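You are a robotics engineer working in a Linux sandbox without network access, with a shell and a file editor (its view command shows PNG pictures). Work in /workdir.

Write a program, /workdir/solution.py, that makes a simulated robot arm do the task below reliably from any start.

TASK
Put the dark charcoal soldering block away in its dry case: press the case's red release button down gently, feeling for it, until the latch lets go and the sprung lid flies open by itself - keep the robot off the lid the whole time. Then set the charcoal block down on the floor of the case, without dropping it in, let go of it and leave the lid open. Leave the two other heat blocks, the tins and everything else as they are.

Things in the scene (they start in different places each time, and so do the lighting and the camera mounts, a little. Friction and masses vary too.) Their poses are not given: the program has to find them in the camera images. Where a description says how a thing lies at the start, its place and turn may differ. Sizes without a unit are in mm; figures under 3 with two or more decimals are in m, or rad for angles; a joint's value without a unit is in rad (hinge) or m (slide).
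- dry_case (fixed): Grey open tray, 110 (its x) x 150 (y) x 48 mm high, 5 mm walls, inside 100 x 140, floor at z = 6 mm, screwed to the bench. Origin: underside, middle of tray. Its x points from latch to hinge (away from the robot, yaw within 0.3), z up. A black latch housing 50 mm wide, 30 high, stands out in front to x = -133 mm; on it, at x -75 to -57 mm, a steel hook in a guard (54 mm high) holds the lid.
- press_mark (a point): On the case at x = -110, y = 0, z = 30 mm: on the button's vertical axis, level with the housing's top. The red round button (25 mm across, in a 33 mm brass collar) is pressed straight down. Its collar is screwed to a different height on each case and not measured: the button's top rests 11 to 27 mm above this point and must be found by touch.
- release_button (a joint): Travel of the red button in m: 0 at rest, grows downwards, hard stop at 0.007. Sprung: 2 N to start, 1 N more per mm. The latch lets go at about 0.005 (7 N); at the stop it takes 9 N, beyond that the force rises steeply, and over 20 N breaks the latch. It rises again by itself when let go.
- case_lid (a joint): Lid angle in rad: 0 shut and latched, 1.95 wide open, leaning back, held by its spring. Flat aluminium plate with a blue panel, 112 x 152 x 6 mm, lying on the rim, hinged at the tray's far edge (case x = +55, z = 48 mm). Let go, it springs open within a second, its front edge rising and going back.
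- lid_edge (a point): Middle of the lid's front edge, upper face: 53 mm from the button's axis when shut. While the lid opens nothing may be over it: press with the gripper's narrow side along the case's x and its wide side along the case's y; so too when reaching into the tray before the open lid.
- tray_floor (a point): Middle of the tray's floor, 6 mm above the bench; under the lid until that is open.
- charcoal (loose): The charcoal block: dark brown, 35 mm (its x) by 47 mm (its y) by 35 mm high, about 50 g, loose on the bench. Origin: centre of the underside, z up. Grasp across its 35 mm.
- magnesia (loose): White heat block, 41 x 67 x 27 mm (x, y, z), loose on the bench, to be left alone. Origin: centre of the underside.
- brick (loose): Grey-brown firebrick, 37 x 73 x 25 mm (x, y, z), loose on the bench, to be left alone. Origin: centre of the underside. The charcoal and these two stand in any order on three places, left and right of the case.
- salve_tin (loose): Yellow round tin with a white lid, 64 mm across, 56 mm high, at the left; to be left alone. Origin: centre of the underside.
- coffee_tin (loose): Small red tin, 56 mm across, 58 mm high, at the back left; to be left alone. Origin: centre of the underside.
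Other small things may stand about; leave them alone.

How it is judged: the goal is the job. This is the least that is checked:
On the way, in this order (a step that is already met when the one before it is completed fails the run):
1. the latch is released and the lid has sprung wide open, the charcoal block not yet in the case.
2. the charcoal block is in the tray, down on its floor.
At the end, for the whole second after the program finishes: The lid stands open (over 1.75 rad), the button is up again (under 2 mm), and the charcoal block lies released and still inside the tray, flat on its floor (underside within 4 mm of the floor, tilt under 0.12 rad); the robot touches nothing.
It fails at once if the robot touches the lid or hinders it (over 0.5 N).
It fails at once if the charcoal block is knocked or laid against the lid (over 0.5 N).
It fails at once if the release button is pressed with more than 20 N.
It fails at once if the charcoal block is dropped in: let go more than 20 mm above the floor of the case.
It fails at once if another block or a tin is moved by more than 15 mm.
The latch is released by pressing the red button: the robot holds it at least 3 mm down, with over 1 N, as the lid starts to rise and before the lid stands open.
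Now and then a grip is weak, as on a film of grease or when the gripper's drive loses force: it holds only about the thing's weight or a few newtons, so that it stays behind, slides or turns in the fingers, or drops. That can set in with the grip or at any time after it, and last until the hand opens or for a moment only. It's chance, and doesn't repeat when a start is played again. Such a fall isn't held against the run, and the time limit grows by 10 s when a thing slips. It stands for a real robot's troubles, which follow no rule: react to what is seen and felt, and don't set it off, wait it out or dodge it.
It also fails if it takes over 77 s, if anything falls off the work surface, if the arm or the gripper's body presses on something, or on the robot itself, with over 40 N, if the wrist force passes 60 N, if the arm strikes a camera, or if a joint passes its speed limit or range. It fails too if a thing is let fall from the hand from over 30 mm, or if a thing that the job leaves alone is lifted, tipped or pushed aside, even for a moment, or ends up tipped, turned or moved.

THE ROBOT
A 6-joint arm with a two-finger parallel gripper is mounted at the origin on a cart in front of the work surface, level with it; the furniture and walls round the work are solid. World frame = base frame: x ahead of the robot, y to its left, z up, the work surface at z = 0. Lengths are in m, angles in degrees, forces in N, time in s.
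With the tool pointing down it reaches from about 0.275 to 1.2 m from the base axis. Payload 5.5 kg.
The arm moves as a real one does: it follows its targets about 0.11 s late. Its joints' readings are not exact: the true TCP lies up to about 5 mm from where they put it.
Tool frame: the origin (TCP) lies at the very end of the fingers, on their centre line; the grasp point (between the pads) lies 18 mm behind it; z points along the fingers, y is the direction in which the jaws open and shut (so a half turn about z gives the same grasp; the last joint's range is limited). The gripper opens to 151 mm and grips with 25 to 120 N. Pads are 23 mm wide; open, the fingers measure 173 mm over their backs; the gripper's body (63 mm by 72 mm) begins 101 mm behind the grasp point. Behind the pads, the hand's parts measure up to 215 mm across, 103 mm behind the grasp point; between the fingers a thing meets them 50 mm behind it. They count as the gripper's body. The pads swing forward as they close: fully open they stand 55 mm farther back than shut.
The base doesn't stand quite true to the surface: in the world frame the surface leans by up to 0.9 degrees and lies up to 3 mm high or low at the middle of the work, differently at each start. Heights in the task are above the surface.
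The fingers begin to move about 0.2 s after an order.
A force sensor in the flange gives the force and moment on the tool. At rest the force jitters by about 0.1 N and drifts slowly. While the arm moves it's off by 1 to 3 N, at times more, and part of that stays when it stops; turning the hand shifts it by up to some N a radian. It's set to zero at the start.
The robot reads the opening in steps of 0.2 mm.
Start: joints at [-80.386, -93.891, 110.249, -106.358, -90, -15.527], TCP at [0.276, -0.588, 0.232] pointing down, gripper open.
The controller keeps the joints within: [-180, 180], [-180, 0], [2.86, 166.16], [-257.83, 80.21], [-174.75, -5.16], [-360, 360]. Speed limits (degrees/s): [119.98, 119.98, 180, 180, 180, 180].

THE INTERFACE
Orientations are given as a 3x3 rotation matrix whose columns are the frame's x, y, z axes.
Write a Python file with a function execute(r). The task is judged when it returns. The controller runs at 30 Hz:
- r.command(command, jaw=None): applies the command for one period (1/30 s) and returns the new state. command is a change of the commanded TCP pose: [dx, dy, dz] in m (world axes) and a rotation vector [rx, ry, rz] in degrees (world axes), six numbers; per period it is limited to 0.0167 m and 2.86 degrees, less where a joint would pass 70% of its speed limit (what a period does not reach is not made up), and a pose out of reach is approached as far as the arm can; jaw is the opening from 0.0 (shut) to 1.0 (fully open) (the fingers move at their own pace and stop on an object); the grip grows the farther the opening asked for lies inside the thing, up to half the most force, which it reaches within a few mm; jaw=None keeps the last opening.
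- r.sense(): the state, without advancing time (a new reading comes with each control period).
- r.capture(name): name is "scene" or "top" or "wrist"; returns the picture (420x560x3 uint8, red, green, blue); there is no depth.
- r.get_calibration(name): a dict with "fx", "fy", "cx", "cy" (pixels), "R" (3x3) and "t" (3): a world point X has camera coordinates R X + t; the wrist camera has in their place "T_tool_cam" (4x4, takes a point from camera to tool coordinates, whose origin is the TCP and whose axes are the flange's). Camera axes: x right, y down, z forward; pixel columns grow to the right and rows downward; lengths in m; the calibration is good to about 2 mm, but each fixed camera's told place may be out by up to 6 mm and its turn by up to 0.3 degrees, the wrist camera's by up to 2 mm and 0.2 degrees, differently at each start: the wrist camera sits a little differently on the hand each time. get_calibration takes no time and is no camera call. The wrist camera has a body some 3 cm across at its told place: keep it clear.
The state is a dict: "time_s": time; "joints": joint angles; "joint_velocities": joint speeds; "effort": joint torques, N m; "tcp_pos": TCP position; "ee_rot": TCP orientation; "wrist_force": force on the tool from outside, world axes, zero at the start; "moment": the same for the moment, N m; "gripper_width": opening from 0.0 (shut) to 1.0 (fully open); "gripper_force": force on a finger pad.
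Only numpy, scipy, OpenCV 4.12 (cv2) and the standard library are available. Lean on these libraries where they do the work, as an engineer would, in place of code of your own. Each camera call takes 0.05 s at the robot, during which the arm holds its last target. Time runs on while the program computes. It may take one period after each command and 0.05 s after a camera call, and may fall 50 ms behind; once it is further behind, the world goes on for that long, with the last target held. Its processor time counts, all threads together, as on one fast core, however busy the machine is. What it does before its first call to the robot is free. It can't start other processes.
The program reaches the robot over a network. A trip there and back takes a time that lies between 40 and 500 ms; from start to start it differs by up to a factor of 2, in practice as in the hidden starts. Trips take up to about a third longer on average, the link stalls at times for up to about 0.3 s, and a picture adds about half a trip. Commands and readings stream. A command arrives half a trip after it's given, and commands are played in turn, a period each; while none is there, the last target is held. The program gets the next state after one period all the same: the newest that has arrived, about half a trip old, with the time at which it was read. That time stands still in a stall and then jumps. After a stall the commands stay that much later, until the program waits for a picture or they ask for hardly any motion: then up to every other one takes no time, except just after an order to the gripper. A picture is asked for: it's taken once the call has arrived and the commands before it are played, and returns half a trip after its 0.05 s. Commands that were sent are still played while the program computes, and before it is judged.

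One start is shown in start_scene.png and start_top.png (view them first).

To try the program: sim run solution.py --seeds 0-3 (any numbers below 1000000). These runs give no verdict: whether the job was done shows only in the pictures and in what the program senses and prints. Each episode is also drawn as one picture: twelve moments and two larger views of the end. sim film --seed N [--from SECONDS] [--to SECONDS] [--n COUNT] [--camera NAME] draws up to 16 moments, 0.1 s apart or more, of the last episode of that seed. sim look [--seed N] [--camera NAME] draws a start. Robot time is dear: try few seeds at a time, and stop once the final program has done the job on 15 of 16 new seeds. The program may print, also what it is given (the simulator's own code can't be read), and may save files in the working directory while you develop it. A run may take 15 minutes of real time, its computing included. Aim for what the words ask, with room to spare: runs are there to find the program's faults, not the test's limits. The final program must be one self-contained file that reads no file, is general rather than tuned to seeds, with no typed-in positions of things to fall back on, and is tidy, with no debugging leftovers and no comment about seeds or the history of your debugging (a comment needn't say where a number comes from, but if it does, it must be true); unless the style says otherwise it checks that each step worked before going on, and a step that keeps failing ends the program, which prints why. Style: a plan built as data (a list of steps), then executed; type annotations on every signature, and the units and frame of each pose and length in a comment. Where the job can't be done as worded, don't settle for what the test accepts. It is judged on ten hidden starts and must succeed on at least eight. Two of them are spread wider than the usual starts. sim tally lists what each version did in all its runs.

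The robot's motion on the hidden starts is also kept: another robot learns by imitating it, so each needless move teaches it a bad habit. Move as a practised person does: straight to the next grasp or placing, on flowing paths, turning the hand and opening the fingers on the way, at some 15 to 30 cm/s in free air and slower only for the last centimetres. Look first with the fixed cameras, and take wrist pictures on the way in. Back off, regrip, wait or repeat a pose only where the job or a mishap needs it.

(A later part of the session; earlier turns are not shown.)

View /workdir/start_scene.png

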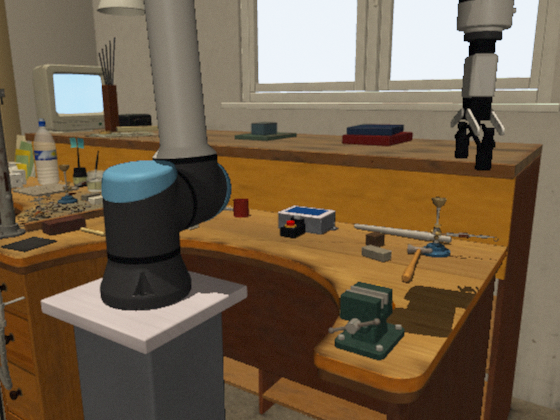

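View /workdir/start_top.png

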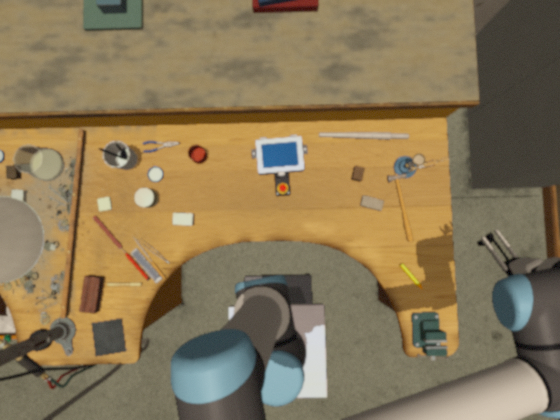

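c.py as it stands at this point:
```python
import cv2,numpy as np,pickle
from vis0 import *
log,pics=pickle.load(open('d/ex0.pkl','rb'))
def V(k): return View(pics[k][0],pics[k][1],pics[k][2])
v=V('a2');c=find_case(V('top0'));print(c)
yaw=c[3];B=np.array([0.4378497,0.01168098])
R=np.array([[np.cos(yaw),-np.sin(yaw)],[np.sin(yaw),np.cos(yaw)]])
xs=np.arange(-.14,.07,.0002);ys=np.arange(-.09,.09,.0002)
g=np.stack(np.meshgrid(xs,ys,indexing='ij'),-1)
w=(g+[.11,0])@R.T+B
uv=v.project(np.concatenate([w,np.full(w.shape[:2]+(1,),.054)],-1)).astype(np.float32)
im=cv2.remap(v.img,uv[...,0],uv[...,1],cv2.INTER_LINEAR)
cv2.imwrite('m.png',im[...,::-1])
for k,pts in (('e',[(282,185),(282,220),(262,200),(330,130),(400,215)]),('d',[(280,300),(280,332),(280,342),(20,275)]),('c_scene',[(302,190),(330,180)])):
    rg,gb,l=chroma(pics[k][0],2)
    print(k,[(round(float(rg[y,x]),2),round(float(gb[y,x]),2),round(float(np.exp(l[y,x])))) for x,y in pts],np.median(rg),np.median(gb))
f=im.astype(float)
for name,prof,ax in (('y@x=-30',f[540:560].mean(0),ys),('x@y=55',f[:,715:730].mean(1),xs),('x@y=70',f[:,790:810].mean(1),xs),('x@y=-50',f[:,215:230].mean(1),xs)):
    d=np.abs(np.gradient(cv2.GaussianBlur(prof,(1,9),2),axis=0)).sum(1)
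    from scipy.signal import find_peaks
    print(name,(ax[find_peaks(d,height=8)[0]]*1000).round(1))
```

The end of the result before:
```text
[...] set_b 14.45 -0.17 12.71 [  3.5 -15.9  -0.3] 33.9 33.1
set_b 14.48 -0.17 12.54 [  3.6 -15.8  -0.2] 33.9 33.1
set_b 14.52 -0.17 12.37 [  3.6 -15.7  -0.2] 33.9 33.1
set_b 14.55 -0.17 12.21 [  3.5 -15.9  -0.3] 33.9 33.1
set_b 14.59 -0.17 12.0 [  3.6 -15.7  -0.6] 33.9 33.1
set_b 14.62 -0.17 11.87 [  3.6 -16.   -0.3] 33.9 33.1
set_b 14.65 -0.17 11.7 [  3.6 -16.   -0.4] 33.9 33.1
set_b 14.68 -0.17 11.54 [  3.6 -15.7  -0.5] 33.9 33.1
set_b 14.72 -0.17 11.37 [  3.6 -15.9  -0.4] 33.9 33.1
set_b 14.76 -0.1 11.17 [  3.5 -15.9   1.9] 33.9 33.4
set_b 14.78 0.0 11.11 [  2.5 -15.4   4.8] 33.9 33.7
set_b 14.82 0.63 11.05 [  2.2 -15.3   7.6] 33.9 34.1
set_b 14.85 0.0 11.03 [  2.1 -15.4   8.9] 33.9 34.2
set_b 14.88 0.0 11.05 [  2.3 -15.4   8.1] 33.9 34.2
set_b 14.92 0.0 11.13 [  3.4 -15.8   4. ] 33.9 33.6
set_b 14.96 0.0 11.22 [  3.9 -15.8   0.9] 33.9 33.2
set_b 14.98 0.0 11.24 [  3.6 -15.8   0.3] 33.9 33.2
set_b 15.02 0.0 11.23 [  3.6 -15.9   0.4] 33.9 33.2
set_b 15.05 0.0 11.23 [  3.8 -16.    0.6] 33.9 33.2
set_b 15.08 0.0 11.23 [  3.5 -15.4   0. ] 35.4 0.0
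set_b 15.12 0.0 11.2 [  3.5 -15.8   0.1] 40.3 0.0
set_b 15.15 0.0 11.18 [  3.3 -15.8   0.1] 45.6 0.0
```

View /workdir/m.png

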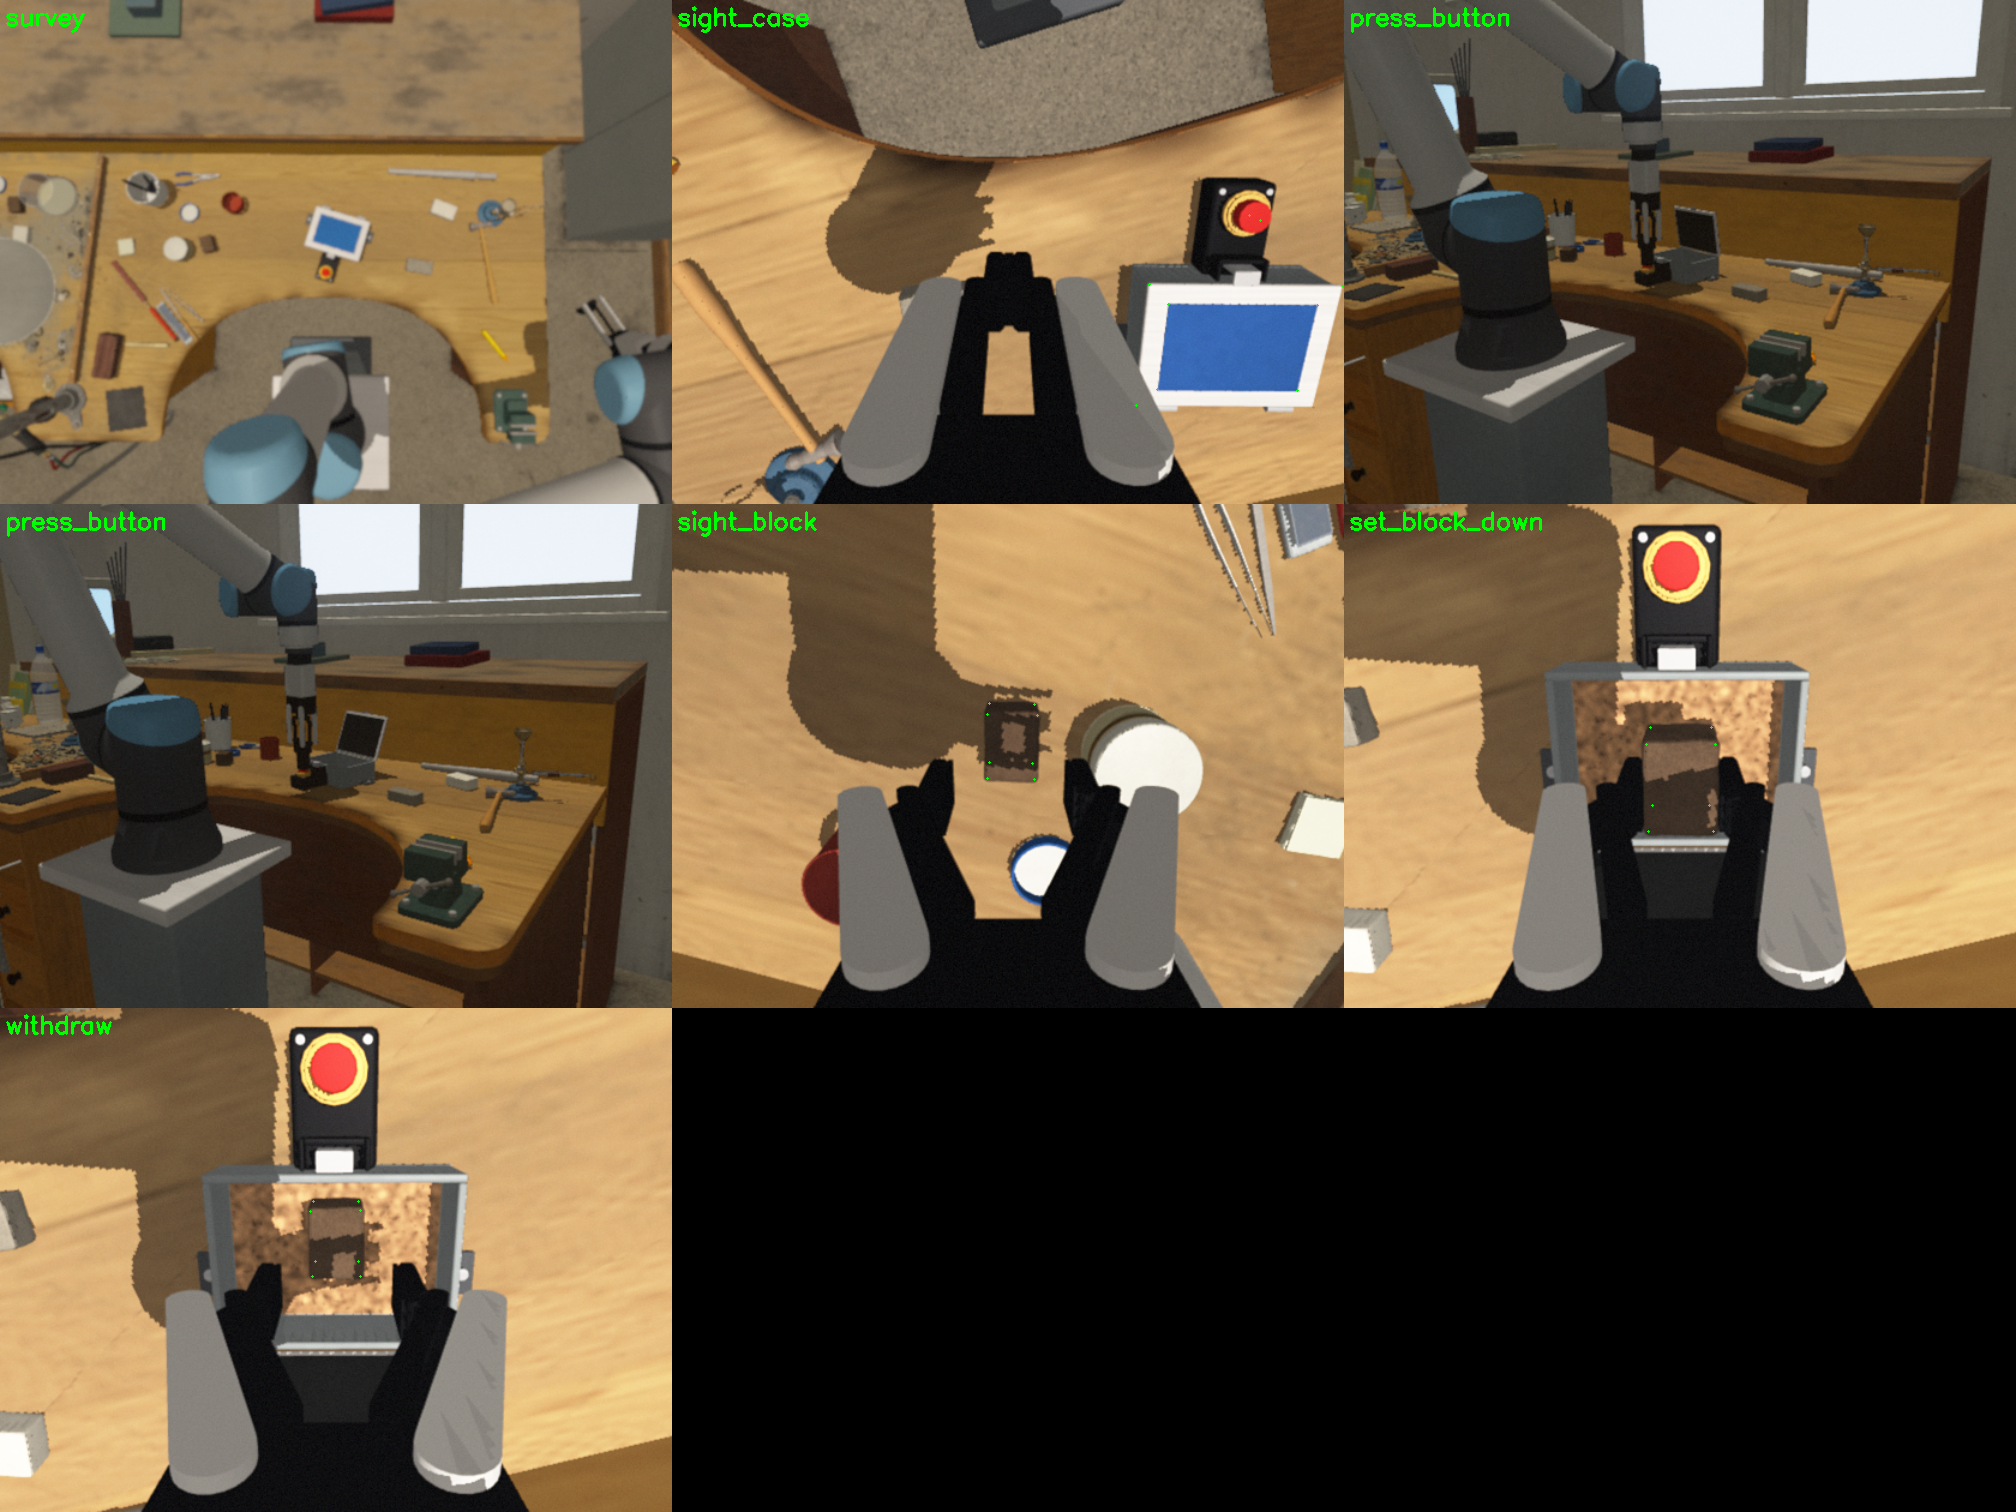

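```bash
cd /workdir; sim tally; cat > c.py <<'E'
import pickle,cv2,numpy as np,solution as S
from scipy.signal import find_peaks
np.set_printoptions(suppress=True,precision=1)
log,pics,ev=pickle.load(open('d/r56224686956.pkl','rb'))
V=[S.View(p[2].astype(np.float32),*p[3:6]) for p in pics]
case=ev[0][3][0]
def prof(v,axis,other,z):
    t=np.arange(-.14,.1,.0001);acc=0
    for o in other:
        P=np.c_[t,t*0+o,t*0+z] if axis==0 else np.c_[t*0+o,t,t*0+z]
        uv=v.project(S.to_world(case,P)).astype(np.float32)
        acc=acc+cv2.remap(v.image,uv[None],None,cv2.INTER_LINEAR)[0]/len(other)
    d=np.abs(np.gradient(cv2.GaussianBlur(acc,(1,31),5),axis=0)).sum(1)
    return t[find_peaks(d,height=2.5)[0]]*1000
print(prof(V[1],0,np.linspace(.03,.05,20),.054));print(prof(V[1],1,np.linspace(-.035,-.02,20),.054))
print(prof(V[6],1,np.linspace(-.03,-.02,20),.048),prof(V[6],0,np.linspace(.03,.05,20),.048))
def cen(v,p,r=5):
    u=v.project(S.to_world(case,[p]))[0].round().astype(int);w=v.image[u[1]-9:u[1]+10,u[0]-9:u[0]+10,2];m=(w>150).astype(np.uint8)
    n,l,s,c=cv2.connectedComponentsWithStats(m);k=1+np.argmin(np.linalg.norm(c[1:]-9,axis=1));return c[k]+u-9
Pm=lambda v:v.intrinsics@np.c_[v.rot,v.shift]
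for y in(-.019,.019):
    X=cv2.triangulatePoints(Pm(V[1]),Pm(V[6]),cen(V[1],(-.127,y,.031)),cen(V[6],(-.127,y,.031))).ravel();X=X[:3]/X[3];print('screw',X*1000,S.to_local(case,X)*1000)
def red(v):
    r,y=S.tints(v.image);m=(r>.9)&(v.image[...,0]>200);return np.argwhere(m).mean(0)[::-1].copy()
X=cv2.triangulatePoints(Pm(V[1]),Pm(V[6]),red(V[1]),red(V[6])).ravel();X=X[:3]/X[3];print('btn',X*1000,S.to_local(case,X)*1000)
v=V[4];print('tin',v.on_plane(np.array([[(1091-672)/1.2,(767-504)/1.2],[(1202-672)/1.2,(767-504)/1.2]]),.053)*1000, ev[1][3][0]*1000)
o=pickle.load(open(sorted(__import__('glob').glob('d/p0*'))[0],'rb'))
g=lambda a:(255*(a/255.)**.45).astype(np.uint8)
cv2.imwrite('m.png',np.vstack([cv2.resize(g(a[190:330,280:480]),None,fx=6,fy=6,interpolation=cv2.INTER_CUBIC) for a in(pics[4][2],o['wrist'][30:,80:])])[...,::-1])
E
python3 c.py
```

View /workdir/m.png

```bash
cd /workdir; sim film --seed 0 --from 8.7 --to 9.5 --n 4
```

```text
version 1, probe.py: 2 runs, on seeds 0-1; peak wrist force 0 N, highest fall 0 mm, largest shift of a thing to be left alone 0 mm
version 2, explore.py: 1 runs, on seeds 0; peak wrist force 33 N, highest fall 0 mm, largest shift of a thing to be left alone 0 mm
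version 3, dev.py: 1 runs, on seeds 0; peak wrist force 10 N, highest fall 0 mm, largest shift of a thing to be left alone 2 mm
The program as it stands hasn't run.
[-74.2 -71.  -57.8 -40.7  39.4  54.8  59.9]
[-99.8 -76.8 -59.2  59.2  75.3  83.1]
[-115.   -75.5  -60.2  -36.2  -32.7  -30.3  -19.3  -14.7   17.3   20.
   21.8   25.8   27.9   36.5   54.6   61.2   71.2   75.5] [-139.3  -60.8  -55.1  -51.5  -50.6   -2.1   32.1   51.1   55.6   57.7
   60.7]
screw [416.7  -1.1  33. ] [-126.6  -19.3   31.5]
screw [427.6  34.6  33.1] [-126.6   18.    31.6]
btn [437.5  12.1  52.2] [-110.6   -0.6   50.6]
tin [[508.6 389.9  53. ]
 [487.3 452.7  53. ]] [ 518.7  343.    -3.1 1878.2]
```

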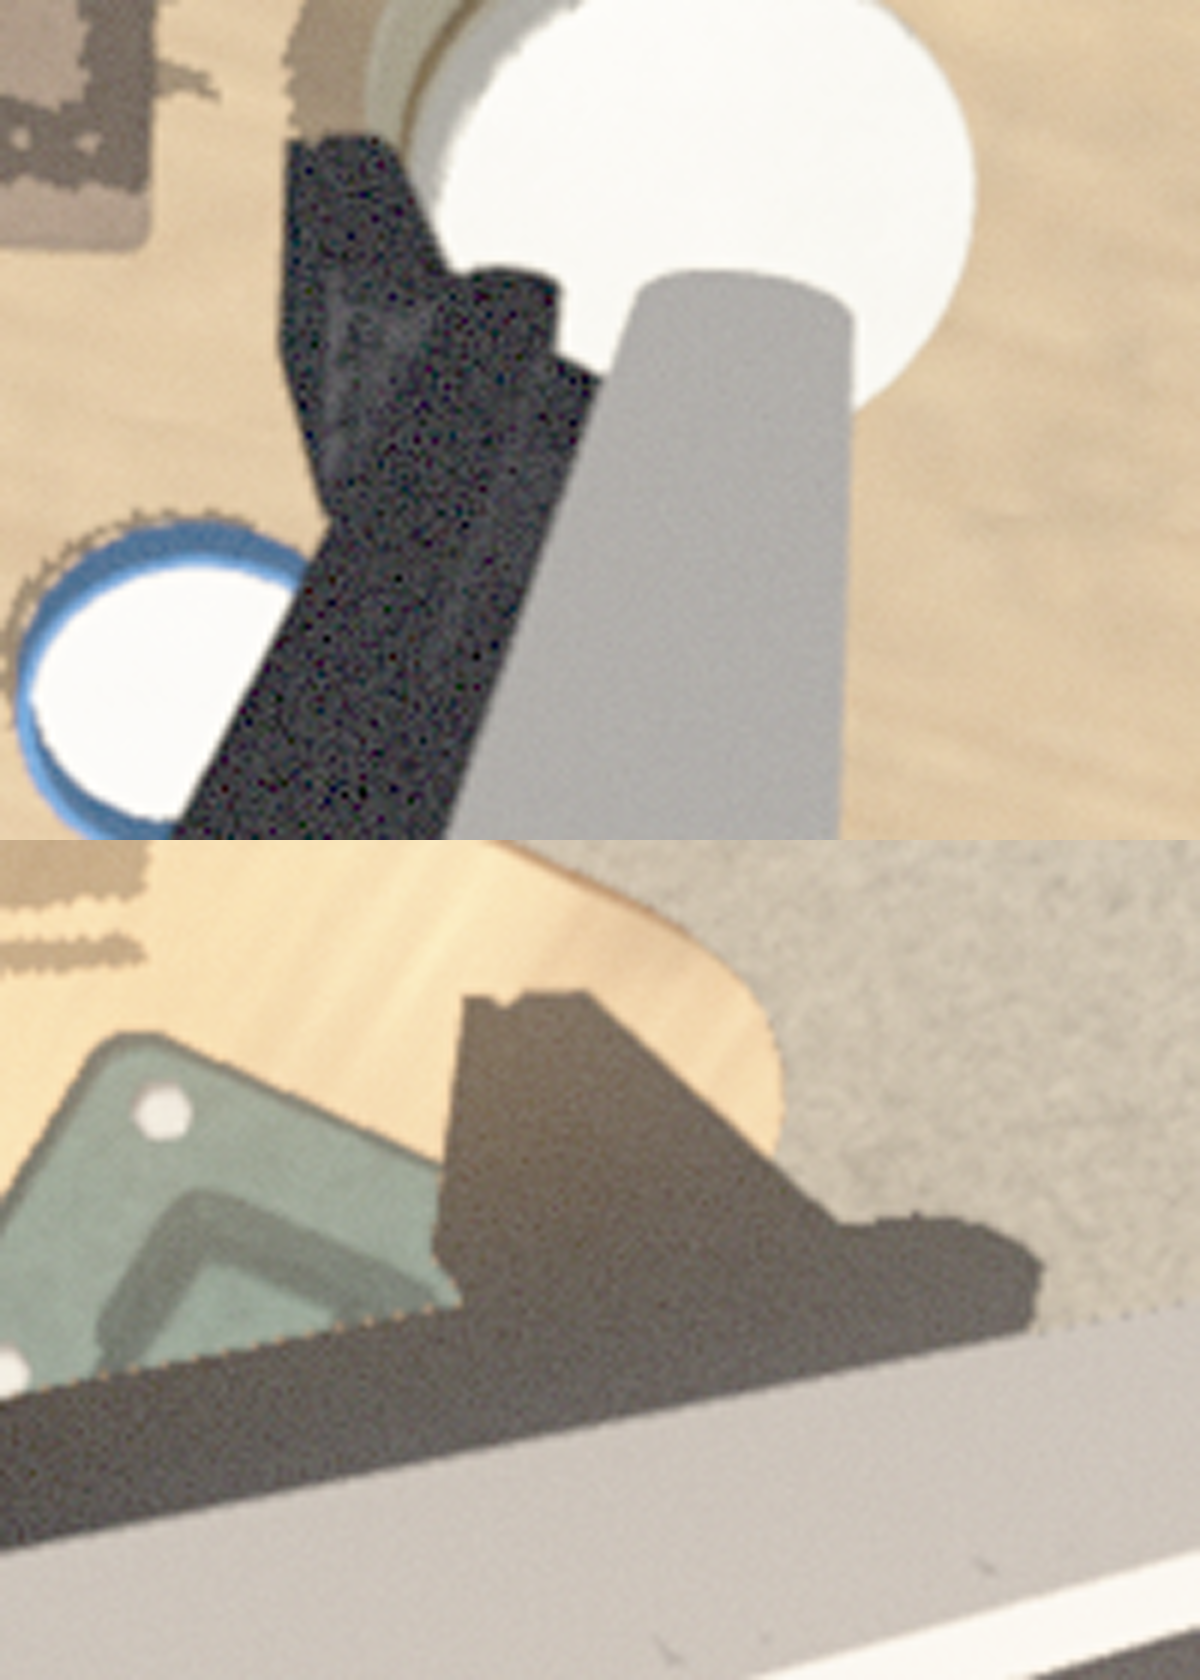

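```text
picture: /workdir/pics/part_0_0.png
```

View /workdir/pics/part_0_0.png

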